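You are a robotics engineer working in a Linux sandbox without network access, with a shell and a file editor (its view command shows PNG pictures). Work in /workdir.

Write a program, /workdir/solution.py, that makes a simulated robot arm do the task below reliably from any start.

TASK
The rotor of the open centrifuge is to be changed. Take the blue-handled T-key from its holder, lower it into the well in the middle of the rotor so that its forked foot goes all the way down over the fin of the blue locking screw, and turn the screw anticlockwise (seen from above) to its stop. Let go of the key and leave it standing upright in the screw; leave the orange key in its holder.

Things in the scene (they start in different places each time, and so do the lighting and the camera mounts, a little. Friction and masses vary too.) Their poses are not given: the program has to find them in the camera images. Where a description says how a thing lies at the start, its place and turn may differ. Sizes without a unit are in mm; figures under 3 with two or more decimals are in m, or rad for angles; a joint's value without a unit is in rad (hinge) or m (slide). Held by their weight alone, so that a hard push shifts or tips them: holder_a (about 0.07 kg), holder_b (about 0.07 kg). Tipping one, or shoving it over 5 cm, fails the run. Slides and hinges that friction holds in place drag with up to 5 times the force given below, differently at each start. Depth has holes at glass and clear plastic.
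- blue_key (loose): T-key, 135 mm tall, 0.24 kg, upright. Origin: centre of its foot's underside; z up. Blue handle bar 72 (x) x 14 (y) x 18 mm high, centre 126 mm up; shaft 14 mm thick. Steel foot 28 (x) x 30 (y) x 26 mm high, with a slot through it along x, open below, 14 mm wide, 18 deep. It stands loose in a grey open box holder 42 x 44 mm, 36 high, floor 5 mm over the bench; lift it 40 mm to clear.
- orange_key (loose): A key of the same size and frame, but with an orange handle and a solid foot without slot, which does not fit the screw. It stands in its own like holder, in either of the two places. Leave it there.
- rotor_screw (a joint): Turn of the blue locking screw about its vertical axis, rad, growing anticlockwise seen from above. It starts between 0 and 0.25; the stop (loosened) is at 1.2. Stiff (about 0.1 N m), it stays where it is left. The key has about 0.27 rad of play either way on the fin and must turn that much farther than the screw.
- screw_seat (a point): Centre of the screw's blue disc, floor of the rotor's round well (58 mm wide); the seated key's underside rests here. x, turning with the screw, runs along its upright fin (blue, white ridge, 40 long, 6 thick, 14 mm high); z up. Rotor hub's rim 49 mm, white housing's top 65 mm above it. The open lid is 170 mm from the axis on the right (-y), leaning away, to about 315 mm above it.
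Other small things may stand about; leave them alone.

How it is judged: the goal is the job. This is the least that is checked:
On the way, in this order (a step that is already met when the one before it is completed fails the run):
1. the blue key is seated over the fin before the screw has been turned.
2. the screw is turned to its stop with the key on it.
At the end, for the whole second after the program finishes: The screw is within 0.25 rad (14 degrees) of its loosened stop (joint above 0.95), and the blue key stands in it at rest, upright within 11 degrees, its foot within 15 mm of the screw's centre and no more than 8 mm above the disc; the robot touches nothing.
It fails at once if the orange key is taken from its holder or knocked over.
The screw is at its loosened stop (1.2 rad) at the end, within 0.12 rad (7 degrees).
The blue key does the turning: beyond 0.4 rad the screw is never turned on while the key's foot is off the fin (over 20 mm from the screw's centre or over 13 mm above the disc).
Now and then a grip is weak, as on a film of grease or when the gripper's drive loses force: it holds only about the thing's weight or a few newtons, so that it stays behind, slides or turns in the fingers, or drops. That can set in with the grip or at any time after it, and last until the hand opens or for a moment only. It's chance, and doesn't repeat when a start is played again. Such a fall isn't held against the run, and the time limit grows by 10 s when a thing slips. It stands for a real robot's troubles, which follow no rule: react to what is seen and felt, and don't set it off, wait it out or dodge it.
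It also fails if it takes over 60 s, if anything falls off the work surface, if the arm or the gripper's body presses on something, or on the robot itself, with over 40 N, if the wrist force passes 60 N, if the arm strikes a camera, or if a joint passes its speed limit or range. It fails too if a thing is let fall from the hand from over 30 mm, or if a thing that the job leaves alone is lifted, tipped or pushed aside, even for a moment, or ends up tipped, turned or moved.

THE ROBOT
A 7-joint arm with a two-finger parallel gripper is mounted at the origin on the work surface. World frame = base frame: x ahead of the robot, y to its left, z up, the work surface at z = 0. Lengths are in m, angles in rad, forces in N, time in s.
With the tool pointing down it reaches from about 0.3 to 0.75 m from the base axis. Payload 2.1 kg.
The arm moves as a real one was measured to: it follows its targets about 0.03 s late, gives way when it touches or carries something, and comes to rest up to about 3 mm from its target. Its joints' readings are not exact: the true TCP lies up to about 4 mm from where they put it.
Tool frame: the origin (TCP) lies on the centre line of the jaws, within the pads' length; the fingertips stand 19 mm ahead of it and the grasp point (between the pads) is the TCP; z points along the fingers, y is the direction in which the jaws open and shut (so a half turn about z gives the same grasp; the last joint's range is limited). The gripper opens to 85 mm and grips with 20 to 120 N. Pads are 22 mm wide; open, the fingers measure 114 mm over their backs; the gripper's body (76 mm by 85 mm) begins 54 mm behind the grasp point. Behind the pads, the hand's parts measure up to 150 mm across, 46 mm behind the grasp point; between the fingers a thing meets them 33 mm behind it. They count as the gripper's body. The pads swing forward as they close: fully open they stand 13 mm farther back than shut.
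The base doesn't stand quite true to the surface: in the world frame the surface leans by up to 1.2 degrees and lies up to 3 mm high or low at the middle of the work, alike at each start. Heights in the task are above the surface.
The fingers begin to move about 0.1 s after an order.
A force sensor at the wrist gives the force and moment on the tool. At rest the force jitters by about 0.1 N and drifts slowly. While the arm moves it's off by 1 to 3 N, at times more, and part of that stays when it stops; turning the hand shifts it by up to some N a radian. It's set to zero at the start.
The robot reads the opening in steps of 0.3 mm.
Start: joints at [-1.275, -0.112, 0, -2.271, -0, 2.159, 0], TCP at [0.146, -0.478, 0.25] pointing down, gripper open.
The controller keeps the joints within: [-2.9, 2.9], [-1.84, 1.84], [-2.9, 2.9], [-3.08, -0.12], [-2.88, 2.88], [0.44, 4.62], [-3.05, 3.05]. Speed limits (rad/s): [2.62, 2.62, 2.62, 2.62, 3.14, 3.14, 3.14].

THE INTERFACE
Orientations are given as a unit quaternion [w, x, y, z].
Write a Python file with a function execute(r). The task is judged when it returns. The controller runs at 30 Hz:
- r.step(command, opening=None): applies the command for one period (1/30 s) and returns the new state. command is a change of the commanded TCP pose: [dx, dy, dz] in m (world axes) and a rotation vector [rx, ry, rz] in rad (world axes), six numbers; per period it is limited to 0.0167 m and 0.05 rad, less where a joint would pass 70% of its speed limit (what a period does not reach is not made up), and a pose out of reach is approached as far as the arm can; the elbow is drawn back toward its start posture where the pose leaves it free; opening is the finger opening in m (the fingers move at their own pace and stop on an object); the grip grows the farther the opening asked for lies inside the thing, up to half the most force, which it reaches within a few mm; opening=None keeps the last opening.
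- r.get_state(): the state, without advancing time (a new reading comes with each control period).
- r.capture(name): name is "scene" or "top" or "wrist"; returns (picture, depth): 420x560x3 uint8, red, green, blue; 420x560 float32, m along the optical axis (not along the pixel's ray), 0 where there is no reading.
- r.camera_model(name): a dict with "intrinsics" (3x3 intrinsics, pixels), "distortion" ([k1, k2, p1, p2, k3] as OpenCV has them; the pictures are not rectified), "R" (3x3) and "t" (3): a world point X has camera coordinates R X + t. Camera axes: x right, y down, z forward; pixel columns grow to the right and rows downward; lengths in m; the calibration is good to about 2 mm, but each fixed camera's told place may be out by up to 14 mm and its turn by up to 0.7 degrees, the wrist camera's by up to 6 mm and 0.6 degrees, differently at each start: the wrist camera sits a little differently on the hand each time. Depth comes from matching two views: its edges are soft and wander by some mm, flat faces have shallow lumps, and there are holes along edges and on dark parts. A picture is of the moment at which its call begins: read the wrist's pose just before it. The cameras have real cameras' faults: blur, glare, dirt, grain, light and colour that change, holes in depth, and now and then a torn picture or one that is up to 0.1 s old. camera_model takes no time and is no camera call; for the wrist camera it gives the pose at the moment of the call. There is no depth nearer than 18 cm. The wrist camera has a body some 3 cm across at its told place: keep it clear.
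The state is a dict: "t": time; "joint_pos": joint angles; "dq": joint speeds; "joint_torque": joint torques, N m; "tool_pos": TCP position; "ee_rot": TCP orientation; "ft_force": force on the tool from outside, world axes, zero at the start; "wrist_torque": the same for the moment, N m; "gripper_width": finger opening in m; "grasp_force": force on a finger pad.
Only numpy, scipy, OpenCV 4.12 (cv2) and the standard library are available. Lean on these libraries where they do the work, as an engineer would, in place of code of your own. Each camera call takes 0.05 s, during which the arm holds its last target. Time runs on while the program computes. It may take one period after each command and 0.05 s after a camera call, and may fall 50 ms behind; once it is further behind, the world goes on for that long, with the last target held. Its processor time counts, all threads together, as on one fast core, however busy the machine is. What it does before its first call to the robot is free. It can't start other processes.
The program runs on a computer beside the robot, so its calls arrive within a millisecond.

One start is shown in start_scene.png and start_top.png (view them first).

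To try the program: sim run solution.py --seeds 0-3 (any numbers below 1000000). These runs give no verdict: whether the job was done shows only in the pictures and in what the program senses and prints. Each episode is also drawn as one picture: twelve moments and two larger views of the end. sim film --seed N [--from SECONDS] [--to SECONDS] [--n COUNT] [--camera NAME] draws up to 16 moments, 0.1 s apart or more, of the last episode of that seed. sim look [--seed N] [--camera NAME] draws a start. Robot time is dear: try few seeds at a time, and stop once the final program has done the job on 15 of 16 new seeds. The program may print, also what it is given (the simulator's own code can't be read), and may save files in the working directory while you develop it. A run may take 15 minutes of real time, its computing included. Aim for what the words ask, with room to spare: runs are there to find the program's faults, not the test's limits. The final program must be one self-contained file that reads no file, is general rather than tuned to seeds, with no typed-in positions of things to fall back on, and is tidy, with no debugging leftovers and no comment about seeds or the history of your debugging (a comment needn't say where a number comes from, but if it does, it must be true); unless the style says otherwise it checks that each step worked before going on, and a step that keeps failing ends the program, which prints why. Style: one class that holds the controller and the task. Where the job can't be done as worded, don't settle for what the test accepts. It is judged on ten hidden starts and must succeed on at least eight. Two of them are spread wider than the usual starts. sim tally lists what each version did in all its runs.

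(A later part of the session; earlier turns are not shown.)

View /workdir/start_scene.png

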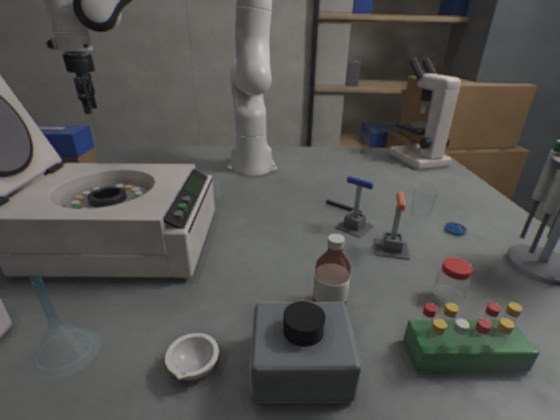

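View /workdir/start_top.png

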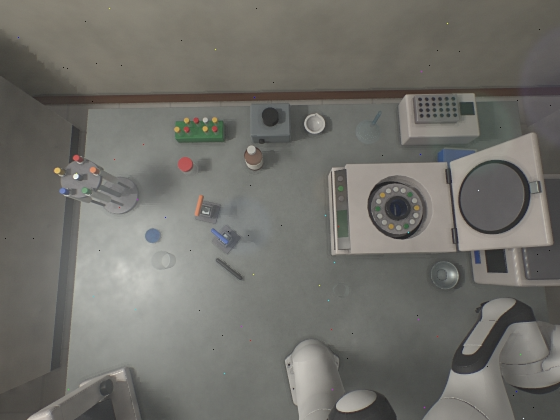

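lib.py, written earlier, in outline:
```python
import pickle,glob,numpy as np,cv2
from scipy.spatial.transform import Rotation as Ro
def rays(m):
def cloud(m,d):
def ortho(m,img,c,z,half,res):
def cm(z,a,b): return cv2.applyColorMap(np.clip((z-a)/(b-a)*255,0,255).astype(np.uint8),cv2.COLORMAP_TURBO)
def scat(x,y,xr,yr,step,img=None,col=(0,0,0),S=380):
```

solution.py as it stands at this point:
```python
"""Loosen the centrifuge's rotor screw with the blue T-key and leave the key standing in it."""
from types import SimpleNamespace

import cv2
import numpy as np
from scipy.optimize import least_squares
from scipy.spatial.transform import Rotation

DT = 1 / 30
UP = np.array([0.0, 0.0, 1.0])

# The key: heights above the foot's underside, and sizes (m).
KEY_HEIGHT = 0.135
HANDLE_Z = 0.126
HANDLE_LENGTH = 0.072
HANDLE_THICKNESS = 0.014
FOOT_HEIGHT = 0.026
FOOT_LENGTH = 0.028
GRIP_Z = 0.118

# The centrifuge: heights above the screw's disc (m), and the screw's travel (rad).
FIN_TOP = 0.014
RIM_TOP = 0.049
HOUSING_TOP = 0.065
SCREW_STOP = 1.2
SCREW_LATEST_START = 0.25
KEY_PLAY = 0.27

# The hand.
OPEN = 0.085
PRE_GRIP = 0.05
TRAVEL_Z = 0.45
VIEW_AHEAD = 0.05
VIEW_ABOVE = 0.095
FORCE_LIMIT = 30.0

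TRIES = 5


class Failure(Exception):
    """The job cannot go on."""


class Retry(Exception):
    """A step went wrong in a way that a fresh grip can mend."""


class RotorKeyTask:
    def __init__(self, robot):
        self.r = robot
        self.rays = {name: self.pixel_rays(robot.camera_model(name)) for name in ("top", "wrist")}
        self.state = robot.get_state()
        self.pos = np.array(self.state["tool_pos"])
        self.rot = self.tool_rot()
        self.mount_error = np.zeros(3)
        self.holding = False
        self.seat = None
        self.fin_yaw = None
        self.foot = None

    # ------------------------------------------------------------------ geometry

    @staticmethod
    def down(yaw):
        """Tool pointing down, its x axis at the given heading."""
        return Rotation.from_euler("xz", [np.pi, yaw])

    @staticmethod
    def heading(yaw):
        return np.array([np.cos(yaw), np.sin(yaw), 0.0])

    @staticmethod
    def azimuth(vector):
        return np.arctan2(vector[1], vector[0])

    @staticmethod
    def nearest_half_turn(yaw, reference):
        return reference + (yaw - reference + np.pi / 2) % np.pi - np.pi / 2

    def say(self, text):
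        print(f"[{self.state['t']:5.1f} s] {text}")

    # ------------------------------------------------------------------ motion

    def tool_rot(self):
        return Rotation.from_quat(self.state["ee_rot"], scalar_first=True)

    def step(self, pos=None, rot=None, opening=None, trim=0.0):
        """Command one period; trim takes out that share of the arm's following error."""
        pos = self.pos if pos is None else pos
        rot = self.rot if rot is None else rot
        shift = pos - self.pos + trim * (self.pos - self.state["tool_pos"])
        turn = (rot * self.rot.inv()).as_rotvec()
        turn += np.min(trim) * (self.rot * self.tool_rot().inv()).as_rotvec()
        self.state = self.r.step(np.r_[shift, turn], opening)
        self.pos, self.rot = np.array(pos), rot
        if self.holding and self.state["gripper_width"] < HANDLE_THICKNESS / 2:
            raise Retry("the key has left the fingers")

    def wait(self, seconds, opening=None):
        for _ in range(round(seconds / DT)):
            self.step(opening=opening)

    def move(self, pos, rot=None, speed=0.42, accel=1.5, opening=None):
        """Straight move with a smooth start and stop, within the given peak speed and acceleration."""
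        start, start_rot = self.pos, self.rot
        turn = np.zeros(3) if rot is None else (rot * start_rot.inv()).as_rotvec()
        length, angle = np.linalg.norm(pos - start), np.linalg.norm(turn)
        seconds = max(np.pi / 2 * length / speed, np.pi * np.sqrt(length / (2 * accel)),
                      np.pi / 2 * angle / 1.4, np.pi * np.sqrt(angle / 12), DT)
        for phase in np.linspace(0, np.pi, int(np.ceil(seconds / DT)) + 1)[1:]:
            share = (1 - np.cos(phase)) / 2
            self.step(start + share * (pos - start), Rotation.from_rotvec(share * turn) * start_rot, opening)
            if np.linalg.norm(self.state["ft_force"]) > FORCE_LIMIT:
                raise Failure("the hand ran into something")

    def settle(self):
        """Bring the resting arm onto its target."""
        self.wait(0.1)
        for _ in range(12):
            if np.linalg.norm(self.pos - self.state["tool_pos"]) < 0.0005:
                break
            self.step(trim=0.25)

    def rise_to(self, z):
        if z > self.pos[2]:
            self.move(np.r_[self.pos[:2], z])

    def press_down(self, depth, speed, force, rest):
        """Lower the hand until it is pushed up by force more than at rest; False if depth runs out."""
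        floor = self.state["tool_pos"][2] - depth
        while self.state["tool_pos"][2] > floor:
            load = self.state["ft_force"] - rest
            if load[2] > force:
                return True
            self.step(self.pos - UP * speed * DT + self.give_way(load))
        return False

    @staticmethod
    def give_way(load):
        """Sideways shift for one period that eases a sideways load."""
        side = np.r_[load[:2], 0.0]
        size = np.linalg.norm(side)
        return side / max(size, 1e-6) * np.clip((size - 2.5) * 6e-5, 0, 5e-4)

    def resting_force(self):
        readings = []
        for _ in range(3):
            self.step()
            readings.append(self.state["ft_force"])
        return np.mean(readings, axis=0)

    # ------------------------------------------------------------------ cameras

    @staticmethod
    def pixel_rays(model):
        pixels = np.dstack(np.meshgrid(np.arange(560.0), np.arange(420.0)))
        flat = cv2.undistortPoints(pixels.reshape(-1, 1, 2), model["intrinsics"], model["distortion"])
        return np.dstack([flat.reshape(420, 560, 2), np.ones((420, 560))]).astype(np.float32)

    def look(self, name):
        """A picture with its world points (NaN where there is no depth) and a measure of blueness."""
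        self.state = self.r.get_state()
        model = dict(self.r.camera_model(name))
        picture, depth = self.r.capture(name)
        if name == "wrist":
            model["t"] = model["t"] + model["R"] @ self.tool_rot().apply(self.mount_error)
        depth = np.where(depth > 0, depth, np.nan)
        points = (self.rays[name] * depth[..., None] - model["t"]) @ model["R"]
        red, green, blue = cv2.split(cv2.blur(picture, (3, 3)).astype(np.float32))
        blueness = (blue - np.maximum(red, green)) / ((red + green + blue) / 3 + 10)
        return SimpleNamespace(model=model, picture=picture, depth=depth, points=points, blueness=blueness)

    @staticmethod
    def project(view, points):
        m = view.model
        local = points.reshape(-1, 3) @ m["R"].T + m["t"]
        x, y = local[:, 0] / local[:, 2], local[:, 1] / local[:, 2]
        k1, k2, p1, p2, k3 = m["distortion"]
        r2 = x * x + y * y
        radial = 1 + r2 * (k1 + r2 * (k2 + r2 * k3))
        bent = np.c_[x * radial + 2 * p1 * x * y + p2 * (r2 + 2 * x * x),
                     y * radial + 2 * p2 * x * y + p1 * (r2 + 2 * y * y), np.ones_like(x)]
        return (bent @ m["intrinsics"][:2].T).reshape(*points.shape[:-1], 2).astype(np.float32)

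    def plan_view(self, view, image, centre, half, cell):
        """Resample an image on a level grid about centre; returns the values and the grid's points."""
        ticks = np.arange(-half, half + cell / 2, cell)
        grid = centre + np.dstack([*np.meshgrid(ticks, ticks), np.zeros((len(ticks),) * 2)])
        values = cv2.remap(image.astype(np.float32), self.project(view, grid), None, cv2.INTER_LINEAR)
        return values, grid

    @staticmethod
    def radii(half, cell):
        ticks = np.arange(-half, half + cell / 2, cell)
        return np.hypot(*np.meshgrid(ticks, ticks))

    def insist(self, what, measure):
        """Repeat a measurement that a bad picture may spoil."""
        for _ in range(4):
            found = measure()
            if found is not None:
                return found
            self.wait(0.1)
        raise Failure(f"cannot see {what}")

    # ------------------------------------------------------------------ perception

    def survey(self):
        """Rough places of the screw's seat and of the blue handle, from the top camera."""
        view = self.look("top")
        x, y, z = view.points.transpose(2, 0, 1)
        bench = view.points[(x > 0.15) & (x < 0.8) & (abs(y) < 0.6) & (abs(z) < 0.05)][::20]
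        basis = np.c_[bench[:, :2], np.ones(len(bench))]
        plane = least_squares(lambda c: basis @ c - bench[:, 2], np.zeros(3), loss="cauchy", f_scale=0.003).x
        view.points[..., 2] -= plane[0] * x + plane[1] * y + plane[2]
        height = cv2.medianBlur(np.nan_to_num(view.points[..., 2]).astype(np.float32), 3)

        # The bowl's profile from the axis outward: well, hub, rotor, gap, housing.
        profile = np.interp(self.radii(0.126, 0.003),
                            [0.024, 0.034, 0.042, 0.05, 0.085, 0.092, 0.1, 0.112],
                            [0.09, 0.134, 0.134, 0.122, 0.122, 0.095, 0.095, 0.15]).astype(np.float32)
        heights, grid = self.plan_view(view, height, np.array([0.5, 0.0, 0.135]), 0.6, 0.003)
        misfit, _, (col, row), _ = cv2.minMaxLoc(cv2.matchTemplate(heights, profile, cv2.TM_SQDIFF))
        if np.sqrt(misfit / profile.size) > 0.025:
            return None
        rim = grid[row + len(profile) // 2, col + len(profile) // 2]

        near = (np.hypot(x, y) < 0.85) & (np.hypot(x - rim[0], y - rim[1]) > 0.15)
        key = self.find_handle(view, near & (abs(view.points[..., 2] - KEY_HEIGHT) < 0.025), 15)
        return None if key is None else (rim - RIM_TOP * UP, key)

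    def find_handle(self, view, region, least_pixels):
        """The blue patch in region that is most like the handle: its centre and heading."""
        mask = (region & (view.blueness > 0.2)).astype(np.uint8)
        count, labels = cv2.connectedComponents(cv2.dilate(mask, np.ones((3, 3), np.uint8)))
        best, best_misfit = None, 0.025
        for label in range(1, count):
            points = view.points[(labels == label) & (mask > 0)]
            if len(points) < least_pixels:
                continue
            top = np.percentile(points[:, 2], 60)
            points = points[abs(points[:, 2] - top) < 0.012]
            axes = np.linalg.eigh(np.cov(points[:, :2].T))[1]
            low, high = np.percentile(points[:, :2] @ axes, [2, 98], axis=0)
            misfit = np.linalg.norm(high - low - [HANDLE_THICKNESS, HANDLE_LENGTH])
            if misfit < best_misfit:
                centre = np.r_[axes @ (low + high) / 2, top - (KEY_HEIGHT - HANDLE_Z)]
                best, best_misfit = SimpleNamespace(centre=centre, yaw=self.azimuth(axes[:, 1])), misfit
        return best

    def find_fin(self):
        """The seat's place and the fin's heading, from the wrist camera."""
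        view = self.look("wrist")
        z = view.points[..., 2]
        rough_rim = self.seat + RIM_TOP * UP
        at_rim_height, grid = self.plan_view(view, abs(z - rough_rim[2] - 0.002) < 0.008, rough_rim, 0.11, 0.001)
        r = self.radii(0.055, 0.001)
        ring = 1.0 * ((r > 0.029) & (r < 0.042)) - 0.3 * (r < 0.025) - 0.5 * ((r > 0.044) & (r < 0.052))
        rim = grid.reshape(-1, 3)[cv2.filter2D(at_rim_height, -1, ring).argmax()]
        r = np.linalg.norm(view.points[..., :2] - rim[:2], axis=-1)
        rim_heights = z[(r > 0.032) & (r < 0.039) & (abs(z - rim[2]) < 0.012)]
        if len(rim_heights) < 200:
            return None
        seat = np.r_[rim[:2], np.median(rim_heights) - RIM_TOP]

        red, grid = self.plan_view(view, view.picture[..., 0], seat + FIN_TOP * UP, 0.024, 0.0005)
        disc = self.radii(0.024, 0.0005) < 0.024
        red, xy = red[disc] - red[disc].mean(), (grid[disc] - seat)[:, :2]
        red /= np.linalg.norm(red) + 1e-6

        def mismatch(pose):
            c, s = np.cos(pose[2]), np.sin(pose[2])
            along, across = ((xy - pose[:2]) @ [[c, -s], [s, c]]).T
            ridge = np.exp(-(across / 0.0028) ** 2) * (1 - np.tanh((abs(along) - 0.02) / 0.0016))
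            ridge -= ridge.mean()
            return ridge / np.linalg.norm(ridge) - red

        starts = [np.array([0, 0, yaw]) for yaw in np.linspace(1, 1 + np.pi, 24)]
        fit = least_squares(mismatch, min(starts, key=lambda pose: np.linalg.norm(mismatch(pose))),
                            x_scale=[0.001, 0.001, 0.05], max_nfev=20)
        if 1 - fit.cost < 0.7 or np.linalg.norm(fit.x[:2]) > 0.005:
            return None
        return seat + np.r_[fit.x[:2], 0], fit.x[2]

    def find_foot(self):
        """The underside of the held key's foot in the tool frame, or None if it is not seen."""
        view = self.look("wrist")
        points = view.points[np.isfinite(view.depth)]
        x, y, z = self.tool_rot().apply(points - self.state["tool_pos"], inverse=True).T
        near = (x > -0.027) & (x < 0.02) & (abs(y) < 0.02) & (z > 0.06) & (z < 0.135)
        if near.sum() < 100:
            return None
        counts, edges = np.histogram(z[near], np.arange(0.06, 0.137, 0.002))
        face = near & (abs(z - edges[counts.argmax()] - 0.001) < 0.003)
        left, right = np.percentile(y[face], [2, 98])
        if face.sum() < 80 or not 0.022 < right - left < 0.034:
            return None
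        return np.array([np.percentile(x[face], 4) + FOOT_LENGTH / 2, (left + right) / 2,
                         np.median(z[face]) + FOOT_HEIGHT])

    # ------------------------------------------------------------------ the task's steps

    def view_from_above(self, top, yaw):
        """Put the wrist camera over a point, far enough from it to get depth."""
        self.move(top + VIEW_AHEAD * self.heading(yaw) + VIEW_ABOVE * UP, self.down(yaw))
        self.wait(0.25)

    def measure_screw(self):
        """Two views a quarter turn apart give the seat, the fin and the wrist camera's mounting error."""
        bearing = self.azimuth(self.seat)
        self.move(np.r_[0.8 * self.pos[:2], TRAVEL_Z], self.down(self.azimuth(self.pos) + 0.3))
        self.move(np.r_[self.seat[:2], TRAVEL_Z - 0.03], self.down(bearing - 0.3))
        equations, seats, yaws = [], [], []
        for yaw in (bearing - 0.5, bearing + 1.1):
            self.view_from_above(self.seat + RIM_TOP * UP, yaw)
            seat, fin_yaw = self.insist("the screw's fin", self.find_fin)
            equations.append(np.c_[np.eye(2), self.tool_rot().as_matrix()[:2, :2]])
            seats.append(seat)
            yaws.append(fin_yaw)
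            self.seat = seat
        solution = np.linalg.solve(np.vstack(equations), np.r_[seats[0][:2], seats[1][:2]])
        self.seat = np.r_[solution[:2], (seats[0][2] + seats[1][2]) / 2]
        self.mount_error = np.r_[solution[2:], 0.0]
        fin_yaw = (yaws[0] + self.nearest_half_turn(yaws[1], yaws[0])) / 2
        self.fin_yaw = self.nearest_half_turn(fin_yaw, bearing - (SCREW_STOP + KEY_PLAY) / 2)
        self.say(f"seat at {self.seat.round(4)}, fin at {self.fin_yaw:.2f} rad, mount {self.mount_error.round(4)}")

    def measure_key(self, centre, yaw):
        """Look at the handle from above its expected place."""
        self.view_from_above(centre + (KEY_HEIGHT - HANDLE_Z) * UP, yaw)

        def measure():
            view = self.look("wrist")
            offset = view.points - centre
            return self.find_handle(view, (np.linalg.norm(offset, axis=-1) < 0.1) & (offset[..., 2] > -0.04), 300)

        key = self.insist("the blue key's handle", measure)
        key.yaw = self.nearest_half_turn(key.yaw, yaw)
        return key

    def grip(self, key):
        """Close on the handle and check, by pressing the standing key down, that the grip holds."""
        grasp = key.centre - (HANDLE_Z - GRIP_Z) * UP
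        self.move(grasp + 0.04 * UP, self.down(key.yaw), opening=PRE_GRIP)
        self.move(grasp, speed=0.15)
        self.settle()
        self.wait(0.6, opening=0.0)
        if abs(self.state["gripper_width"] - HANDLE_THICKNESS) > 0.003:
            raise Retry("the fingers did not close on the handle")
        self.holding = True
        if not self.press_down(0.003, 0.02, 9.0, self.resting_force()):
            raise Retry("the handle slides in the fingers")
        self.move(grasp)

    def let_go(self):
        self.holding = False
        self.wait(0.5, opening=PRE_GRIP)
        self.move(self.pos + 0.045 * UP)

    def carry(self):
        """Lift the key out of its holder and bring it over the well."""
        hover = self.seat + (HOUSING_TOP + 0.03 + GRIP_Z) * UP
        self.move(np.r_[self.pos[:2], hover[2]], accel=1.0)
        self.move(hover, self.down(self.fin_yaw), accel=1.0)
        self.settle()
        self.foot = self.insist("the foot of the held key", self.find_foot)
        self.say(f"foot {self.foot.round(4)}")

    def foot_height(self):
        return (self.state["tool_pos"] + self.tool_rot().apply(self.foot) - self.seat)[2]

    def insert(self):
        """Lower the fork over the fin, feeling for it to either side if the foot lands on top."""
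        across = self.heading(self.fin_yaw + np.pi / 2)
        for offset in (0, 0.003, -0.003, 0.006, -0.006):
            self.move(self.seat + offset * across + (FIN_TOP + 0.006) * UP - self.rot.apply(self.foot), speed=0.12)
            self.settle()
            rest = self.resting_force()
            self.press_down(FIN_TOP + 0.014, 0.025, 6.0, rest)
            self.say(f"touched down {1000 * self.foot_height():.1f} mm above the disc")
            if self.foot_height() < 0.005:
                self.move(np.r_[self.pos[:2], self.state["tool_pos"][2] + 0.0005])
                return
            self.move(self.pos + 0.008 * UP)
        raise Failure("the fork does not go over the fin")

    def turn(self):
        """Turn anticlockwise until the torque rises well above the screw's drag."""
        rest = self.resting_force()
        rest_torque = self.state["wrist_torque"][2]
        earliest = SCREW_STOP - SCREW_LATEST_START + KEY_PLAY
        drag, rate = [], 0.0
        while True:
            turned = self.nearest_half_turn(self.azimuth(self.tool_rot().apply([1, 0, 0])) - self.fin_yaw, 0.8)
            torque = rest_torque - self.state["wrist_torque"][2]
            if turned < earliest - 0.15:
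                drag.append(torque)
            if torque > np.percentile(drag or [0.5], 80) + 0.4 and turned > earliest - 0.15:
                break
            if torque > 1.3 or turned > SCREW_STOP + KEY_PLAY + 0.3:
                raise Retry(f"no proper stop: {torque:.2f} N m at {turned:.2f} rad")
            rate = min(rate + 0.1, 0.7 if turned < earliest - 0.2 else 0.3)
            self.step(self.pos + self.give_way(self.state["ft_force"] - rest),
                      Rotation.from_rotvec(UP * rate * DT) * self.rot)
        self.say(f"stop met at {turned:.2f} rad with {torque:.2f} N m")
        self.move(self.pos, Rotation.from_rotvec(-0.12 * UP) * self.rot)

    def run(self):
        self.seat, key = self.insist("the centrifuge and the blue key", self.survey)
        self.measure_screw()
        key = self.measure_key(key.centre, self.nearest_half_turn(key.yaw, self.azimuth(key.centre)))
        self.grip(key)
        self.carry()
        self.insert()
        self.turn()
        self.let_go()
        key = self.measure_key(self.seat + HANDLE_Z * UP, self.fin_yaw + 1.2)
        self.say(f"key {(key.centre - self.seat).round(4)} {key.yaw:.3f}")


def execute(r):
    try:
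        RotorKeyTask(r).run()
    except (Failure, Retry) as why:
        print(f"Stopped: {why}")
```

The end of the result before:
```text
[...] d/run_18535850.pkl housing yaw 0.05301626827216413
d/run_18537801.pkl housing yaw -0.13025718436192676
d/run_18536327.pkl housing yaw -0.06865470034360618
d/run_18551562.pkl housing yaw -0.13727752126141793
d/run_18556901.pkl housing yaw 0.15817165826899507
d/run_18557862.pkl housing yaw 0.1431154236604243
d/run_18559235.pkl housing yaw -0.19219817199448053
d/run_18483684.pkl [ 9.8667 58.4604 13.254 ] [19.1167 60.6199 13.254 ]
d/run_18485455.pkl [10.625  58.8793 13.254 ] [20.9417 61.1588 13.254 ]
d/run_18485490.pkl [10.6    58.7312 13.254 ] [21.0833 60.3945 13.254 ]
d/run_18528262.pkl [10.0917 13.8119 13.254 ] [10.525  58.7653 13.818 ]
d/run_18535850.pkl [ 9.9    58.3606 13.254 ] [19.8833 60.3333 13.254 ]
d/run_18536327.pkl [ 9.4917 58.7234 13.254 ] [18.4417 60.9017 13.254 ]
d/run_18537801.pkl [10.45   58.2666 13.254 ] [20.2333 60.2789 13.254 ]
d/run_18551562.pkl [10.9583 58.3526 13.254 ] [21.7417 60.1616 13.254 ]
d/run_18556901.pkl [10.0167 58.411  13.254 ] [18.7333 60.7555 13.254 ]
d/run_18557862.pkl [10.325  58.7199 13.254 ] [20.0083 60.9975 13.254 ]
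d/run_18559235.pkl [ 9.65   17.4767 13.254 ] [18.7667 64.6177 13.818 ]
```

```bash
cd /workdir; cp solution.py v1_solution.py; cat > solution.py <<'E'
"""Loosen the centrifuge's rotor screw with the blue T-key and leave the key standing in it."""
from types import SimpleNamespace

import cv2
import numpy as np
from scipy.ndimage import gaussian_filter1d
from scipy.optimize import least_squares
from scipy.spatial.transform import Rotation

DT = 1 / 30
X, Y, UP = np.eye(3)

# The key: heights above the foot's underside, and sizes (m).
KEY_HEIGHT = 0.135
HANDLE_Z = 0.126
GRIP_Z = 0.118
HANDLE = np.array([0.072, 0.014, 0.018])
FOOT = np.array([0.028, 0.030, 0.026])
SHAFT_RADIUS = 0.007

# The centrifuge: heights above the screw's disc (m), and the screw's travel (rad).
FIN_TOP = 0.014
RIM_TOP = 0.049
HOUSING_TOP = 0.065
SCREW_STOP = 1.2
SCREW_LATEST_START = 0.25
KEY_PLAY = 0.27
STOP_TORQUE = 0.9  # N m, well above the screw's drag

# The hand (m, N).
OPEN = 0.085
PRE_GRIP = 0.05
OVER_LID_Z = 0.45
VIEW_AHEAD = 0.05
VIEW_ABOVE = 0.095
FIRM_GRIP = 35.0
FORCE_LIMIT = 30.0

TRIES = 6


class Failure(Exception):
    """The job cannot go on."""


class Retry(Exception):
    """A step went wrong in a way that a fresh grip can mend."""


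class RotorKeyTask:
    """Arm controller, perception and the steps of the job."""

    def __init__(self, robot):
        self.r = robot
        self.rays = {name: self.pixel_rays(robot.camera_model(name)) for name in ("top", "wrist")}
        self.state = robot.get_state()
        self.pos = np.array(self.state["tool_pos"])  # the TCP's target pose
        self.rot = self.tool_rot()
        self.mount_error = np.zeros(3)  # the wrist camera's told place less its true one, tool frame
        self.holding = False
        self.weak_periods = 0
        self.seat = None
        self.fin_yaw = None
        self.clear_spot = None
        self.foot = None  # underside of the held key's foot, tool frame

    # ------------------------------------------------------------------ geometry

    @staticmethod
    def down(yaw):
        """Tool pointing down, its x axis at the given heading."""
        return Rotation.from_euler("xz", [np.pi, yaw])

    @staticmethod
    def heading(yaw):
        return np.array([np.cos(yaw), np.sin(yaw), 0.0])

    @staticmethod
    def azimuth(vector):
        return np.arctan2(vector[1], vector[0])

    @staticmethod
    def nearest_half_turn(yaw, reference):
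        return reference + (yaw - reference + np.pi / 2) % np.pi - np.pi / 2

    @staticmethod
    def frame(y, z):
        """The rotation with this y axis and a z axis as near to z as that allows."""
        return Rotation.align_vectors([y, z], [Y, UP], weights=[np.inf, 1])[0]

    @staticmethod
    def lean(key):
        return np.arccos(np.clip(key.rot.apply(UP)[2], -1, 1))

    def say(self, text):
        print(f"[{self.state['t']:5.1f} s] {text}")

    # ------------------------------------------------------------------ motion

    def tool_rot(self):
        return Rotation.from_quat(self.state["ee_rot"], scalar_first=True)

    def step(self, pos=None, rot=None, opening=None, trim=0.0):
        """Command one period; trim takes out that share of the arm's following error."""
        pos = self.pos if pos is None else pos
        rot = self.rot if rot is None else rot
        shift = pos - self.pos + trim * (self.pos - self.state["tool_pos"])
        turn = (rot * self.rot.inv()).as_rotvec() + trim * (self.rot * self.tool_rot().inv()).as_rotvec()
        self.state = self.r.step(np.r_[shift, turn], opening)
        self.pos, self.rot = np.array(pos), rot
        weak = self.holding and self.state["grasp_force"] < FIRM_GRIP
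        self.weak_periods = self.weak_periods + 1 if weak else 0
        if self.holding and self.state["gripper_width"] < HANDLE[1] / 2:
            raise Retry("the key has left the fingers")

    def grip_is_weak(self):
        return self.weak_periods > 4

    def wait(self, seconds, opening=None):
        for _ in range(round(seconds / DT)):
            self.step(opening=opening)

    def move(self, pos, rot=None, speed=0.42, accel=1.8, opening=None, until=None):
        """Straight move with smooth ramps; returns False if the condition until cuts it short."""
        start, start_rot = self.pos, self.rot
        turn = np.zeros(3) if rot is None else (rot * start_rot.inv()).as_rotvec()
        length, angle = np.linalg.norm(pos - start), np.linalg.norm(turn)
        cruise = max(length / speed, angle / 1.2, DT)
        ramp = np.pi / 2 * max(length / accel, angle / 6.0) / cruise
        if ramp > cruise:
            ramp = cruise = np.sqrt(ramp * cruise)
        pulse = np.sin(np.linspace(0, np.pi, int(np.ceil(ramp / DT)) + 2)[1:-1]) if ramp > DT else [1.0]
        shares = np.cumsum(np.convolve(np.ones(int(np.ceil(cruise / DT))), pulse))
        for share in shares / shares[-1]:
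            self.step(start + share * (pos - start), Rotation.from_rotvec(share * turn) * start_rot, opening)
            if until is not None and until():
                return False
            if np.linalg.norm(self.state["ft_force"]) > FORCE_LIMIT:
                raise Failure("the hand ran into something")
        return True

    def settle(self):
        """Bring the resting arm onto its target."""
        self.wait(0.1)
        for _ in range(15):
            if (np.linalg.norm(self.pos - self.state["tool_pos"]) < 0.0006
                    and (self.rot * self.tool_rot().inv()).magnitude() < 0.01):
                break
            self.step(trim=0.2)

    def rise_to(self, z, **how):
        return z <= self.pos[2] or self.move(np.r_[self.pos[:2], z], **how)

    def resting_force(self):
        readings = []
        for _ in range(3):
            self.step()
            readings.append(self.state["ft_force"])
        return np.mean(readings, axis=0)

    @staticmethod
    def give_way(load):
        """Sideways shift for one period that eases a sideways load."""
        side = np.r_[load[:2], 0.0]
        size = np.linalg.norm(side)
        return side / max(size, 1e-6) * np.clip((size - 2.5) * 6e-5, 0, 5e-4)

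    def press_down(self, depth, speed, force):
        """Lower the hand until it is pushed up by force, then ease off; False if depth runs out first."""
        rest = self.resting_force()
        floor, lag = self.state["tool_pos"][2] - depth, self.state["tool_pos"][2] - self.pos[2]
        while self.state["tool_pos"][2] > floor and self.pos[2] > floor - 0.01:
            load = self.state["ft_force"] - rest
            if load[2] > force:
                self.move(np.r_[self.pos[:2], self.state["tool_pos"][2] - lag + 0.0005])
                return True
            self.step(self.pos - UP * speed * DT + self.give_way(load))
        return False

    # ------------------------------------------------------------------ cameras

    @staticmethod
    def pixel_rays(model):
        pixels = np.dstack(np.meshgrid(np.arange(560.0), np.arange(420.0)))
        flat = cv2.undistortPoints(pixels.reshape(-1, 1, 2), model["intrinsics"], model["distortion"])
        return np.dstack([flat.reshape(420, 560, 2), np.ones((420, 560))]).astype(np.float32)

    def look(self, name):
        """A picture with its world points (NaN where there is no depth) and a measure of blueness."""
        self.state = self.r.get_state()
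        model = dict(self.r.camera_model(name))
        picture, depth = self.r.capture(name)
        if name == "wrist":
            model["t"] = model["t"] + model["R"] @ self.tool_rot().apply(self.mount_error)
        depth = np.where(depth > 0, depth, np.nan)
        points = (self.rays[name] * depth[..., None] - model["t"]) @ model["R"]
        red, green, blue = cv2.split(cv2.blur(picture, (3, 3)).astype(np.float32))
        blueness = (blue - np.maximum(red, green)) / ((red + green + blue) / 3 + 10)
        return SimpleNamespace(model=model, eye=-model["t"] @ model["R"], picture=picture, depth=depth,
                               points=points, blueness=blueness)

    @staticmethod
    def sample(view, image, points, interpolation=cv2.INTER_LINEAR):
        """The image's values where a 2-D array of world points appears in the view."""
        m = view.model
        local = points.reshape(-1, 3) @ m["R"].T + m["t"]
        pixels = cv2.projectPoints(local, np.zeros(3), np.zeros(3), m["intrinsics"], m["distortion"])[0]
        pixels = pixels.reshape(*points.shape[:2], 2).astype(np.float32)
        return cv2.remap(image.astype(np.float32), pixels, None, interpolation)

    @staticmethod
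    def level_grid(half, cell):
        ticks = np.arange(-half, half + cell / 2, cell)
        return np.dstack([*np.meshgrid(ticks, ticks), np.zeros((len(ticks),) * 2)])

    def insist(self, what, measure):
        """Repeat a measurement that a bad picture may spoil."""
        found = self.attempt(measure, 4)
        if found is None:
            raise Failure(f"cannot see {what}")
        return found

    def attempt(self, measure, times):
        for _ in range(times):
            found = measure()
            if found is not None:
                return found
            self.wait(0.1)
        return None

    # ------------------------------------------------------------------ perception

    def survey(self):
        """Rough places of the seat, the blue handle and a clear patch of bench, from the top camera."""
        view = self.look("top")
        x, y, z = view.points.transpose(2, 0, 1)
        bench = view.points[(x > 0.15) & (x < 0.8) & (abs(y) < 0.6) & (abs(z) < 0.05)][::20]
        basis = np.c_[bench[:, :2], np.ones(len(bench))]
        plane = least_squares(lambda c: basis @ c - bench[:, 2], np.zeros(3), loss="cauchy", f_scale=0.003).x
        view.points[..., 2] -= plane[0] * x + plane[1] * y + plane[2]
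        height = cv2.medianBlur(np.nan_to_num(view.points[..., 2], nan=0.05).astype(np.float32), 3)

        # The bowl's profile from the axis outward: well, hub, rotor, gap, housing.
        profile = np.interp(np.linalg.norm(self.level_grid(0.128, 0.004), axis=-1),
                            [0.024, 0.034, 0.042, 0.05, 0.085, 0.092, 0.1, 0.112],
                            [0.09, 0.134, 0.134, 0.122, 0.122, 0.095, 0.095, 0.15]).astype(np.float32)
        grid = self.level_grid(0.6, 0.004) + 0.5 * X
        heights = self.sample(view, height, grid + 0.134 * UP)
        misfit, _, (col, row), _ = cv2.minMaxLoc(cv2.matchTemplate(heights, profile, cv2.TM_SQDIFF))
        rim = grid[row + len(profile) // 2, col + len(profile) // 2] + 0.134 * UP

        within_reach = (np.hypot(x, y) < 0.85) & (np.hypot(x - rim[0], y - rim[1]) > 0.15)
        handle = self.find_handle(view, within_reach & (abs(view.points[..., 2] - KEY_HEIGHT) < 0.025), 15)
        if handle is None or np.sqrt(misfit / profile.size) > 0.025:
            return None

        bare = (abs(self.sample(view, height, grid)) < 0.008).astype(np.uint8)
        room = cv2.distanceTransform(bare, cv2.DIST_L2, 5) * 0.004
        radius = np.linalg.norm(grid, axis=-1)
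        detour = np.linalg.norm(grid - (rim + handle.centre) / 2, axis=-1)
        merit = np.where((radius > 0.36) & (radius < 0.62), np.minimum(room, 0.12) - 0.1 * detour, -1)
        return rim - RIM_TOP * UP, handle, grid.reshape(-1, 3)[merit.argmax()]

    @staticmethod
    def find_handle(view, region, least_pixels):
        """The blue patch in region that is most like the handle: its points, their centre and long axis."""
        mask = (region & (view.blueness > 0.2)).astype(np.uint8)
        count, labels = cv2.connectedComponents(cv2.dilate(mask, np.ones((3, 3), np.uint8)))
        best, best_misfit = None, 0.02
        for label in 1 + np.flatnonzero(np.bincount(labels[mask > 0], minlength=count)[1:] >= least_pixels):
            patch = view.points[(labels == label) & (mask > 0)]
            points = patch[np.linalg.norm(patch - np.median(patch, axis=0), axis=1) < 0.05]
            for limit in (0.02, 0.013, None):
                if len(points) < least_pixels:
                    break
                mean, axes = points.mean(axis=0), np.linalg.eigh(np.cov(points.T))[1]
                if limit:
                    points = patch[np.linalg.norm((patch - mean) @ axes[:, :2], axis=1) < limit]
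                    continue
                low, high = np.percentile(points @ axes, [2, 98], axis=0)
                misfit = np.linalg.norm((high - low)[1:] - [0.016, 0.069])
                if misfit < best_misfit and len(points) > 0.7 * len(patch):
                    best = SimpleNamespace(points=points, centre=axes @ (low + high) / 2, axis=axes[:, 2])
                    best_misfit = misfit
        return best

    def find_shaft(self, view, centre, axis):
        """The key's up direction: the turn about the handle at which shaft and foot fit the depth image."""
        rolls = np.radians(np.arange(-130, 131))
        ups = Rotation.from_rotvec(rolls[:, None] * axis).apply(self.frame(axis, UP).apply(UP))
        stations = np.arange(0.02, HANDLE_Z - 0.004, 0.005)
        radii = np.where(stations < HANDLE_Z - FOOT[2] + 0.002, SHAFT_RADIUS, FOOT[1] / 2)
        spine = centre - ups[:, None] * stations[:, None]

        def cover(points):
            """How far in front of the points the seen surface lies."""
            seen = self.sample(view, view.depth, points, cv2.INTER_NEAREST)
            return (points - view.eye) @ view.model["R"][2] - np.where(seen > 0, seen, np.nan)

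        front = cover(spine)
        beside = (radii[:, None] + 0.008) * axis
        stands_out = ~(np.fmax(cover(spine + beside), cover(spine - beside)) > front - 0.005)
        support = stands_out * np.nan_to_num(np.exp(-(front / radii - 1.1) ** 2))
        score = (support - 2 * (front < -0.003)).sum(axis=1)
        return ups[(gaussian_filter1d(score, 2.0) - abs(rolls)).argmax()]

    def find_key(self, near, within):
        """The key's pose (centre of the handle, rotation), standing or fallen, from the wrist camera."""
        view = self.look("wrist")
        region = np.linalg.norm(view.points[..., :2] - near[:2], axis=-1) < within
        in_well = np.linalg.norm(view.points - self.seat - 0.015 * UP, axis=-1) < 0.045
        handle = self.find_handle(view, region & ~in_well, 120)
        if handle is None:
            return None
        sight = (handle.centre - view.eye) / np.linalg.norm(handle.centre - view.eye)
        up = self.find_shaft(view, handle.centre + 0.006 * sight, handle.axis)
        axis = handle.axis
        if up[2] > np.cos(np.radians(7)):
            up, axis = UP, self.heading(self.azimuth(axis))
        rot = self.frame(np.cross(up, axis), up)

        # The face that looks at the camera lies half the handle's size from its centre.
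        local, facing = rot.apply(handle.points, inverse=True), rot.apply(-sight, inverse=True)
        centre = np.percentile(local, [3, 97], axis=0).mean(axis=0)
        face = 1 + abs(facing[1:]).argmax()
        side = np.sign(facing[face])
        centre[face] = side * (np.percentile(side * local[:, face], 65) - HANDLE[face] / 2)
        return SimpleNamespace(centre=rot.apply(centre), rot=rot, view=view)

    def find_fin(self):
        """The seat's place and the fin's heading, from the wrist camera."""
        view = self.look("wrist")
        z = view.points[..., 2]
        grid = self.level_grid(0.11, 0.001) + self.seat + RIM_TOP * UP
        at_rim_height = self.sample(view, abs(z - grid[0, 0, 2] - 0.002) < 0.008, grid)
        r = np.linalg.norm(self.level_grid(0.055, 0.001), axis=-1)
        ring = 1.0 * ((r > 0.029) & (r < 0.042)) - 0.3 * (r < 0.025) - 0.5 * ((r > 0.044) & (r < 0.052))
        rim = grid.reshape(-1, 3)[cv2.filter2D(at_rim_height, -1, ring).argmax()]
        r = np.linalg.norm(view.points[..., :2] - rim[:2], axis=-1)
        rim_heights = z[(r > 0.032) & (r < 0.039) & (abs(z - rim[2]) < 0.015)]
        if len(rim_heights) < 200:
            return None
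        seat = np.r_[rim[:2], np.median(rim_heights) - RIM_TOP]

        # The fin's white ridge is the one bright thing in the red channel of the blue disc.
        grid = self.level_grid(0.024, 0.0005)
        disc = np.linalg.norm(grid, axis=-1) < 0.024
        red, xy = self.sample(view, view.picture[..., 0], grid + seat + FIN_TOP * UP)[disc], grid[disc][:, :2]
        red -= red.mean()
        red /= np.linalg.norm(red) + 1e-6

        def mismatch(pose):
            c, s = np.cos(pose[2]), np.sin(pose[2])
            along, across = ((xy - pose[:2]) @ [[c, -s], [s, c]]).T
            ridge = np.exp(-(across / 0.0028) ** 2) * (1 - np.tanh((abs(along) - 0.02) / 0.0016))
            ridge -= ridge.mean()
            return ridge / np.linalg.norm(ridge) - red

        starts = [np.array([0, 0, yaw]) for yaw in np.linspace(1, 1 + np.pi, 24)]
        fit = least_squares(mismatch, min(starts, key=lambda pose: np.linalg.norm(mismatch(pose))),
                            x_scale=[0.001, 0.001, 0.05], max_nfev=20)
        correlation = 1 - fit.cost
        if correlation < 0.6 or np.linalg.norm(fit.x[:2]) > 0.005:
            return None
        return seat + np.r_[fit.x[:2], 0], fit.x[2]

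    def find_foot(self):
        """The underside of the held key's foot in the tool frame, from the foot's top face."""
        view = self.look("wrist")
        points = view.points[np.isfinite(view.depth)]
        off_axis = np.linalg.norm(points[:, :2] - self.seat[:2], axis=1)
        free = points[:, 2] - self.seat[2] > np.where(off_axis < 0.025, FIN_TOP, HOUSING_TOP) + 0.005
        x, y, z = self.tool_rot().apply(points[free] - self.state["tool_pos"], inverse=True).T
        near = (abs(x) < 0.06) & (abs(y) < 0.02) & (z > 0.06) & (z < 0.135)
        counts, edges = np.histogram(z[near], np.arange(0.06, 0.137, 0.002))
        face = near & (abs(z - edges[counts.argmax()] - 0.001) < 0.003)
        if face.sum() < 60:
            return None
        left, right = np.percentile(y[face], [2, 98])
        if not 0.022 < right - left < 0.034:
            return None
        return np.array([np.percentile(x[face], 4) + FOOT[0] / 2, (left + right) / 2,
                         np.median(z[face]) + FOOT[2]])

    # ------------------------------------------------------------------ finding things

    def carry_z(self):
        """TCP height at which the held key's foot passes over the centrifuge and the other key."""
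        return self.seat[2] + HOUSING_TOP + 0.035 + GRIP_Z

    def view_from_above(self, top, yaw):
        """Put the wrist camera over a point, far enough from it to get depth and clear of the housing."""
        pos = top + VIEW_AHEAD * self.heading(yaw) + VIEW_ABOVE * UP
        pos[2] = max(pos[2], self.seat[2] + HOUSING_TOP + 0.07)
        self.move(pos, self.down(yaw))
        self.wait(0.25)

    def measure_screw(self):
        """Two views a quarter turn apart give the seat, the fin and the wrist camera's mounting error."""
        bearing = self.azimuth(self.seat)
        self.move(np.r_[0.8 * self.pos[:2], OVER_LID_Z], self.down(self.azimuth(self.pos) + 0.3))
        self.move(np.r_[self.seat[:2], OVER_LID_Z], self.down(bearing - 0.3))
        equations, seats, yaws = [], [], []
        for yaw in (bearing - 0.5, bearing + 1.1):
            self.view_from_above(self.seat + RIM_TOP * UP, yaw)
            self.seat, fin_yaw = self.insist("the screw's fin", self.find_fin)
            equations.append(np.c_[np.eye(2), self.tool_rot().as_matrix()[:2, :2]])
            seats.append(self.seat)
            yaws.append(fin_yaw)
        solution = np.linalg.solve(np.vstack(equations), np.r_[seats[0][:2], seats[1][:2]])
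        yaws[1] = self.nearest_half_turn(yaws[1], yaws[0])
        if abs(yaws[1] - yaws[0]) > 0.12 or np.linalg.norm(solution[2:]) > 0.013:
            return None
        self.mount_error = np.r_[solution[2:], 0.0]
        return np.r_[solution[:2], (seats[0][2] + seats[1][2]) / 2], np.mean(yaws)

    def grip_yaw(self, centre, axis):
        """Of the two headings of the hand along axis, the one that leaves the last joint the most room."""
        over_screw = np.linalg.norm((centre - self.seat)[:2]) < 0.03
        middle = self.fin_yaw + (SCREW_STOP + KEY_PLAY) / 2 if over_screw else self.azimuth(centre)
        return self.nearest_half_turn(self.azimuth(axis), middle)

    def measure_key(self, centre, yaw):
        """The key's pose from close above its expected place, or None if it is not there."""
        self.view_from_above(centre + HANDLE[2] / 2 * UP, yaw)
        return self.attempt(lambda: self.find_key(centre, 0.09), 3)

    def search_key(self, places):
        """Look for a key that is no longer in the hand, first widely and then closely."""
        for place in places:
            self.rise_to(self.carry_z())
            yaw = self.azimuth(self.rot.apply(X))
            if abs(yaw - self.azimuth(place)) > 2.0:
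                yaw = self.azimuth(place)
            self.move(np.r_[place[:2], self.carry_z()] + 0.03 * self.heading(yaw), self.down(yaw), opening=OPEN)
            self.wait(0.3)
            key = self.attempt(lambda: self.find_key(place, 0.3), 2)
            if key is not None:
                standing = self.lean(key) < 0.6
                key = self.measure_key(key.centre, self.grip_yaw(key.centre, key.rot.apply(X)) if standing else yaw)
            if key is not None:
                return key
        raise Failure("cannot find the blue key")

    def is_seated(self, key):
        foot = key.centre - HANDLE_Z * key.rot.apply(UP) - self.seat
        return self.lean(key) < 0.15 and np.linalg.norm(foot[:2]) < 0.012 and abs(foot[2]) < 0.005

    # ------------------------------------------------------------------ handling the key

    def grip(self, key):
        """Close on the handle from above; a standing key is pressed down to check that the grip holds."""
        up, side = key.rot.apply(UP), key.rot.apply(Y)
        along = self.heading(self.grip_yaw(key.centre, key.rot.apply(X)))
        rot = self.frame(side * np.sign(side @ np.cross(along, UP)), -up)
        grasp = key.centre - (HANDLE_Z - GRIP_Z) * up
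        self.move(grasp + 0.045 * up, rot, opening=PRE_GRIP)
        self.move(grasp, speed=0.15)
        self.settle()
        self.wait(0.5, opening=0.0)
        if abs(self.state["gripper_width"] - HANDLE[1]) > 0.003:
            raise Retry("the fingers did not close on the handle")
        self.holding = True
        self.foot = GRIP_Z * UP
        if self.lean(key) < 0.1 and not self.press_down(0.003, 0.025, 8.0):
            raise Retry("the handle slides in the fingers")

    def let_go(self):
        """Open the fingers and draw them back along their length."""
        self.holding = False
        self.wait(0.45, opening=OPEN if self.state["gripper_width"] > PRE_GRIP else PRE_GRIP)
        self.move(self.pos - 0.045 * self.rot.apply(UP))

    def lift(self):
        """Lift the key straight up; if the grip gives way, put it back where it stood."""
        start = self.pos
        if self.rise_to(self.carry_z(), accel=1.2, until=self.grip_is_weak):
            return
        self.move(start, accel=1.2, speed=0.2, until=lambda: self.state["ft_force"][2] > 8)
        raise Retry("the grip gave way during the lift")

    def key_pose(self, foot, yaw):
        """The hand's pose that holds the key upright with its foot at the given place and heading."""
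        swing = np.arctan2(self.foot[0], self.foot[2] + HANDLE_Z - GRIP_Z)
        rot = self.down(yaw) * Rotation.from_rotvec(-swing * Y)
        return foot - rot.apply(self.foot), rot

    def foot_place(self):
        return self.state["tool_pos"] + self.tool_rot().apply(self.foot)

    def insert(self):
        """Lower the fork over the fin, feeling for it to either side if the foot lands on top."""
        self.move(np.r_[self.seat[:2], self.carry_z()], self.down(self.fin_yaw), accel=1.2)
        foot = self.attempt(self.find_foot, 3)
        if foot is None:
            self.set_down(self.rot.inv() * self.down(self.fin_yaw), self.foot)
            raise Retry("the key's foot is not where it should hang")
        self.foot = foot
        self.move(*self.key_pose(self.seat + (HOUSING_TOP - 0.003) * UP, self.fin_yaw))
        across = self.heading(self.fin_yaw + np.pi / 2)
        for offset in (0, 0.003, -0.003, 0.006, -0.006):
            self.move(*self.key_pose(self.seat + offset * across + (FIN_TOP + 0.007) * UP, self.fin_yaw),
                      speed=0.1, until=lambda: self.state["ft_force"][2] > 8)
            self.settle()
            touched = self.press_down(FIN_TOP + 0.012, 0.025, 6.0)
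            foot = self.attempt(self.find_foot, 2)
            self.foot = self.foot if foot is None else foot
            height = (self.foot_place() - self.seat)[2]
            self.say(f"foot {1000 * height:.1f} mm above the disc {foot}")
            if height < 0.005:
                if not touched or np.linalg.norm(self.foot - GRIP_Z * UP) > 0.007:
                    raise Retry("the key is down but has shifted in the fingers")
                return
            self.move(self.pos + 0.008 * UP)
        raise Retry("the fork does not go over the fin")

    def turn(self):
        """Turn anticlockwise until the torque shows the stop, then ease off within the key's play."""
        rest = self.resting_force()
        rest_torque = self.state["wrist_torque"][2]
        earliest = SCREW_STOP - SCREW_LATEST_START + KEY_PLAY - 0.05
        latest = SCREW_STOP + KEY_PLAY + 0.2
        rate, trouble = 0.0, None
        while trouble is None:
            turned = self.nearest_half_turn(self.azimuth(self.tool_rot().apply(X)) - self.fin_yaw, 0.8)
            torque = rest_torque - self.state["wrist_torque"][2]
            if self.grip_is_weak() or self.state["gripper_width"] > HANDLE[1] + 0.003:
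                trouble = "the grip gave way during the turn"
            elif torque > STOP_TORQUE and turned > earliest:
                break
            elif torque > STOP_TORQUE or turned > latest:
                trouble = f"no proper stop: {torque:.2f} N m at {turned:.2f} rad"
            else:
                rate = min(rate + 0.1, 0.7 if turned < earliest - 0.1 else 0.3)
                self.step(self.pos + self.give_way(self.state["ft_force"] - rest),
                          Rotation.from_rotvec(UP * rate * DT) * self.rot)
        self.move(self.pos, Rotation.from_rotvec(-0.14 * UP) * self.rot)
        if trouble:
            raise Retry(trouble)
        self.say(f"stop met after {turned:.2f} rad, with {torque:.2f} N m")

    # ------------------------------------------------------------------ a fallen key

    def set_down(self, hang, foot):
        """Stand the held key on the clear patch of bench; hang turns the hand so that the key is upright."""
        rot = self.down(self.azimuth(self.clear_spot)) * hang
        pos = self.clear_spot - rot.apply(foot)
        self.move(np.r_[pos[:2], self.pos[2]], rot, accel=1.2)
        self.move(pos + 0.018 * UP, accel=1.2, speed=0.25)
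        self.wait(0.15)
        self.press_down(0.03, 0.03, 4.0)

    def stand_up(self, key):
        """Pinch the handle's ends lightly, so that the key swings foot down as it rises, and stand it."""
        axis = key.rot.apply(X)
        rot = self.frame(axis * np.sign(np.cross(axis, -UP) @ key.rot.apply(UP)), -UP)
        ahead = rot.apply(UP)
        self.move(np.r_[key.centre[:2], self.pos[2]], self.down(self.azimuth(key.centre)), opening=OPEN)
        self.move(self.pos, rot)
        self.move(key.centre - 0.025 * ahead, speed=0.25)
        self.settle()
        if self.press_down(0.03, 0.03, 4.0):
            self.move(self.pos + 0.005 * UP)
        pivot = rot.apply(key.centre - self.state["tool_pos"], inverse=True) * UP
        opening = HANDLE[0] + 0.003
        self.wait(0.3, opening)
        while self.state["grasp_force"] < PINCH and opening > 0.06:
            opening -= 0.0001
            self.step(opening=opening)
        self.say(f"pinch {opening} {self.state['grasp_force']} {self.state['gripper_width']} {pivot}")
        self.wait(0.2)
        self.rise_to(self.carry_z(), speed=0.15, accel=0.8)
        self.wait(0.5)
        self.say(f"pinch {opening} {self.state['grasp_force']} {self.state['gripper_width']}")
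        self.wait(0.3, opening=0.06)
        view = self.look("wrist")
        up = self.find_shaft(view, self.state["tool_pos"] + self.tool_rot().apply(pivot), self.tool_rot().apply(Y))
        hanging = self.tool_rot().apply(-up, inverse=True)
        swing = np.arctan2(hanging[0], hanging[2])
        self.say(f"swing {np.degrees(swing):.1f}")
        if abs(swing) > 0.8:
            raise Failure("swing")
        self.set_down(Rotation.from_rotvec(-swing * Y), pivot + HANDLE_Z * hanging)

    # ------------------------------------------------------------------ the job

    def run(self):
        self.seat, handle, self.clear_spot = self.insist("the centrifuge and the blue key", self.survey)
        self.seat, fin_yaw = self.insist("the screw alike from two sides", self.measure_screw)
        self.fin_yaw = self.nearest_half_turn(fin_yaw, self.azimuth(self.seat) - (SCREW_STOP + KEY_PLAY) / 2)
        self.say(f"seat at {self.seat.round(3)}, fin heading {self.fin_yaw:.2f} rad {self.clear_spot}")

        expected, yaw = handle.centre, self.grip_yaw(handle.centre, handle.axis)
        loosened = False
        for _ in range(TRIES):
            key = None if yaw is None else self.measure_key(expected, yaw)
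            if key is None:
                key = self.search_key([expected, (self.seat + handle.centre) / 2, self.seat, handle.centre])
            self.say(f"key {key.centre.round(4)} lean {np.degrees(self.lean(key)):.0f} {key.rot.as_matrix().T.round(2).tolist()}")
            if loosened and self.is_seated(key):
                self.say("done: the screw is at its stop and the key stands in it")
                return
            try:
                if self.lean(key) > 0.6:
                    self.stand_up(key)
                else:
                    self.grip(key)
                    if not self.is_seated(key):
                        self.lift()
                        self.insert()
                    self.turn()
                    loosened = True
            except Retry as why:
                self.say(f"trying again: {why}")
            dropped = self.state["gripper_width"] < HANDLE[1] / 2
            expected = self.pos
            yaw = None if dropped else self.grip_yaw(expected, self.rot.apply(X))
            self.let_go()
        raise Failure("too many tries")

PINCH = 5.0

def execute(r):
    try:
        RotorKeyTask(r).run()
    except Failure as why:
        print(f"Stopped: {why}")
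E
cat > drop.py <<'E'

# development only: open the fingers once, DROP_AT s after the key starts to rise
_step=Spy.step
def step(s,c,o=None):
    st=s.log[-1][0] if s.log else None
    if st is not None:
        if not hasattr(s,'t0') and st['grasp_force']>40 and c[2]>0.002: s.t0=st['t']
        if hasattr(s,'t0') and not hasattr(s,'t1') and st['t']>s.t0+DROP_AT(s): s.t1=st['t']; o=0.018; print('DROP',st['t'],st['tool_pos'])
        elif hasattr(s,'t1') and not hasattr(s,'t2') and st['t']>s.t1+0.15: s.t2=1; o=0.0
    return _step(s,c,o)
Spy.step=step
E
cat > off.py <<'E'
# replay recorded pictures through the perception
from lib import *
import solution as S, time
class Fake:
    def __init__(s,shots): s.shots=shots; s.i=0
    def camera_model(s,n): return s.shots[s.i][2] if s.shots[s.i][0]==n else [x for x in s.shots if x[0]==n][0][2]
    def get_state(s): return s.shots[s.i][1]
    def capture(s,n): return s.shots[s.i][3:5]
if __name__=='__main__':
  for f in sorted(glob.glob('d/run_185*'))+sorted(glob.glob('d/run_184*')):
    log,shots=pickle.load(open(f,'rb'));r=Fake(shots);T=S.RotorKeyTask(r)
    t=time.process_time();T.seat,h,spot=T.survey();t=time.process_time()-t
    r.i=1;T.seat,y=T.find_fin()
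    r.i=3;t2=time.process_time();k=T.find_key(h.centre,.09);t2=time.process_time()-t2
    print(f,round(t,2),round(t2,2),T.seat,spot,h.centre,k.centre,T.lean(k),len(shots))
    if len(shots)>5:
        r.i=4;foot=T.find_foot();r.i=5;k=T.find_key(T.seat,.09);print('    ',foot,k.centre-T.seat,T.lean(k))
E
python3 off.py
```

```text
d/run_18528262.pkl 0.26 0.07 [ 0.5529 -0.1884  0.0808] [0.508 0.172 0.   ] [0.424  0.3021 0.1314] [0.4299 0.2984 0.1238] 0.0 4
d/run_18535850.pkl 0.23 0.07 [ 0.5773 -0.2362  0.0897] [0.528 0.088 0.   ] [0.4384 0.2112 0.1298] [0.439  0.2202 0.1326] 0.0 6
     [-0.0004  0.0009  0.1169] [0.0029 0.0012 0.1265] 0.3490831602080322
d/run_18536327.pkl 0.17 0.07 [ 0.5123 -0.0926  0.0905] [0.468 0.396 0.   ] [0.4712 0.2436 0.13  ] [0.4758 0.2462 0.1344] 0.0 6
     [ 0.     -0.0009  0.1167] [-0.      0.0019  0.1263] 0.3491117637336673
d/run_18537801.pkl 0.15 0.07 [ 0.5683 -0.0204  0.0825] [0.196 0.304 0.   ] [0.3454 0.3264 0.1328] [0.3406 0.3295 0.1267] 0.0 6
     [-0.0033 -0.0007  0.1172] [ 0.0014 -0.0046  0.1264] 0.33161408933447434
d/run_18551562.pkl 0.15 0.07 [ 0.6011 -0.2277  0.0878] [0.384 0.068 0.   ] [0.5164 0.4584 0.1291] [0.5217 0.4617 0.1301] 0.0 6
     [0.0013 0.0025 0.1176] [0.0057 0.003  0.1263] 0.36655099505006833
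d/run_18556901.pkl 0.15 0.07 [ 0.5685 -0.0638  0.0865] [ 0.316 -0.248  0.   ] [0.4082 0.2053 0.1307] [0.408  0.2093 0.1308] 0.0 6
     [0.0022 0.0023 0.1173] [0.0026 0.006  0.1263] 0.3316240967526747
d/run_18557862.pkl 0.15 0.07 [ 0.5342 -0.1248  0.0872] [0.196 0.308 0.   ] [0.5536 0.3319 0.1318] [0.5409 0.3275 0.1309] 0.0 6
     [ 0.0007 -0.0016  0.1175] [-0.0013 -0.0007  0.1263] 0.33164496512431635
d/run_18559235.pkl 0.2 0.07 [ 0.5536 -0.2048  0.0841] [ 0.264 -0.256  0.   ] [0.466  0.1423 0.1315] [0.4689 0.1378 0.1277] 0.0 6
     [0.0037 0.0044 0.1198] [0.0087 0.0074 0.1264] 0.3665607439178548
d/run_18483684.pkl 0.16 0.07 [ 0.5194 -0.0938  0.0873] [0.56 0.26 0.  ] [0.4242 0.3121 0.1338] [0.415  0.3145 0.1308] 0.0 6
     [ 0.0028 -0.      0.1166] [-0.0016  0.0065  0.1256] 0.0
d/run_18485455.pkl 0.15 0.07 [ 0.5272 -0.2552  0.0869] [0.516 0.096 0.   ] [0.4347 0.4322 0.1313] [0.4276 0.434  0.1292] 0.0 6
     [ 0.0042 -0.0003  0.1167] [-0.0001  0.0083  0.1265] 0.34907247984888123
d/run_18485490.pkl 0.2 0.07 [ 0.4921 -0.2203  0.0875] [0.396 0.132 0.   ] [0.3884 0.4873 0.1315] [0.4023 0.4659 0.1297] 0.0 6
     [0.0027 0.0052 0.1167] [0.0093 0.0097 0.1262] 0.3665229988657871
```

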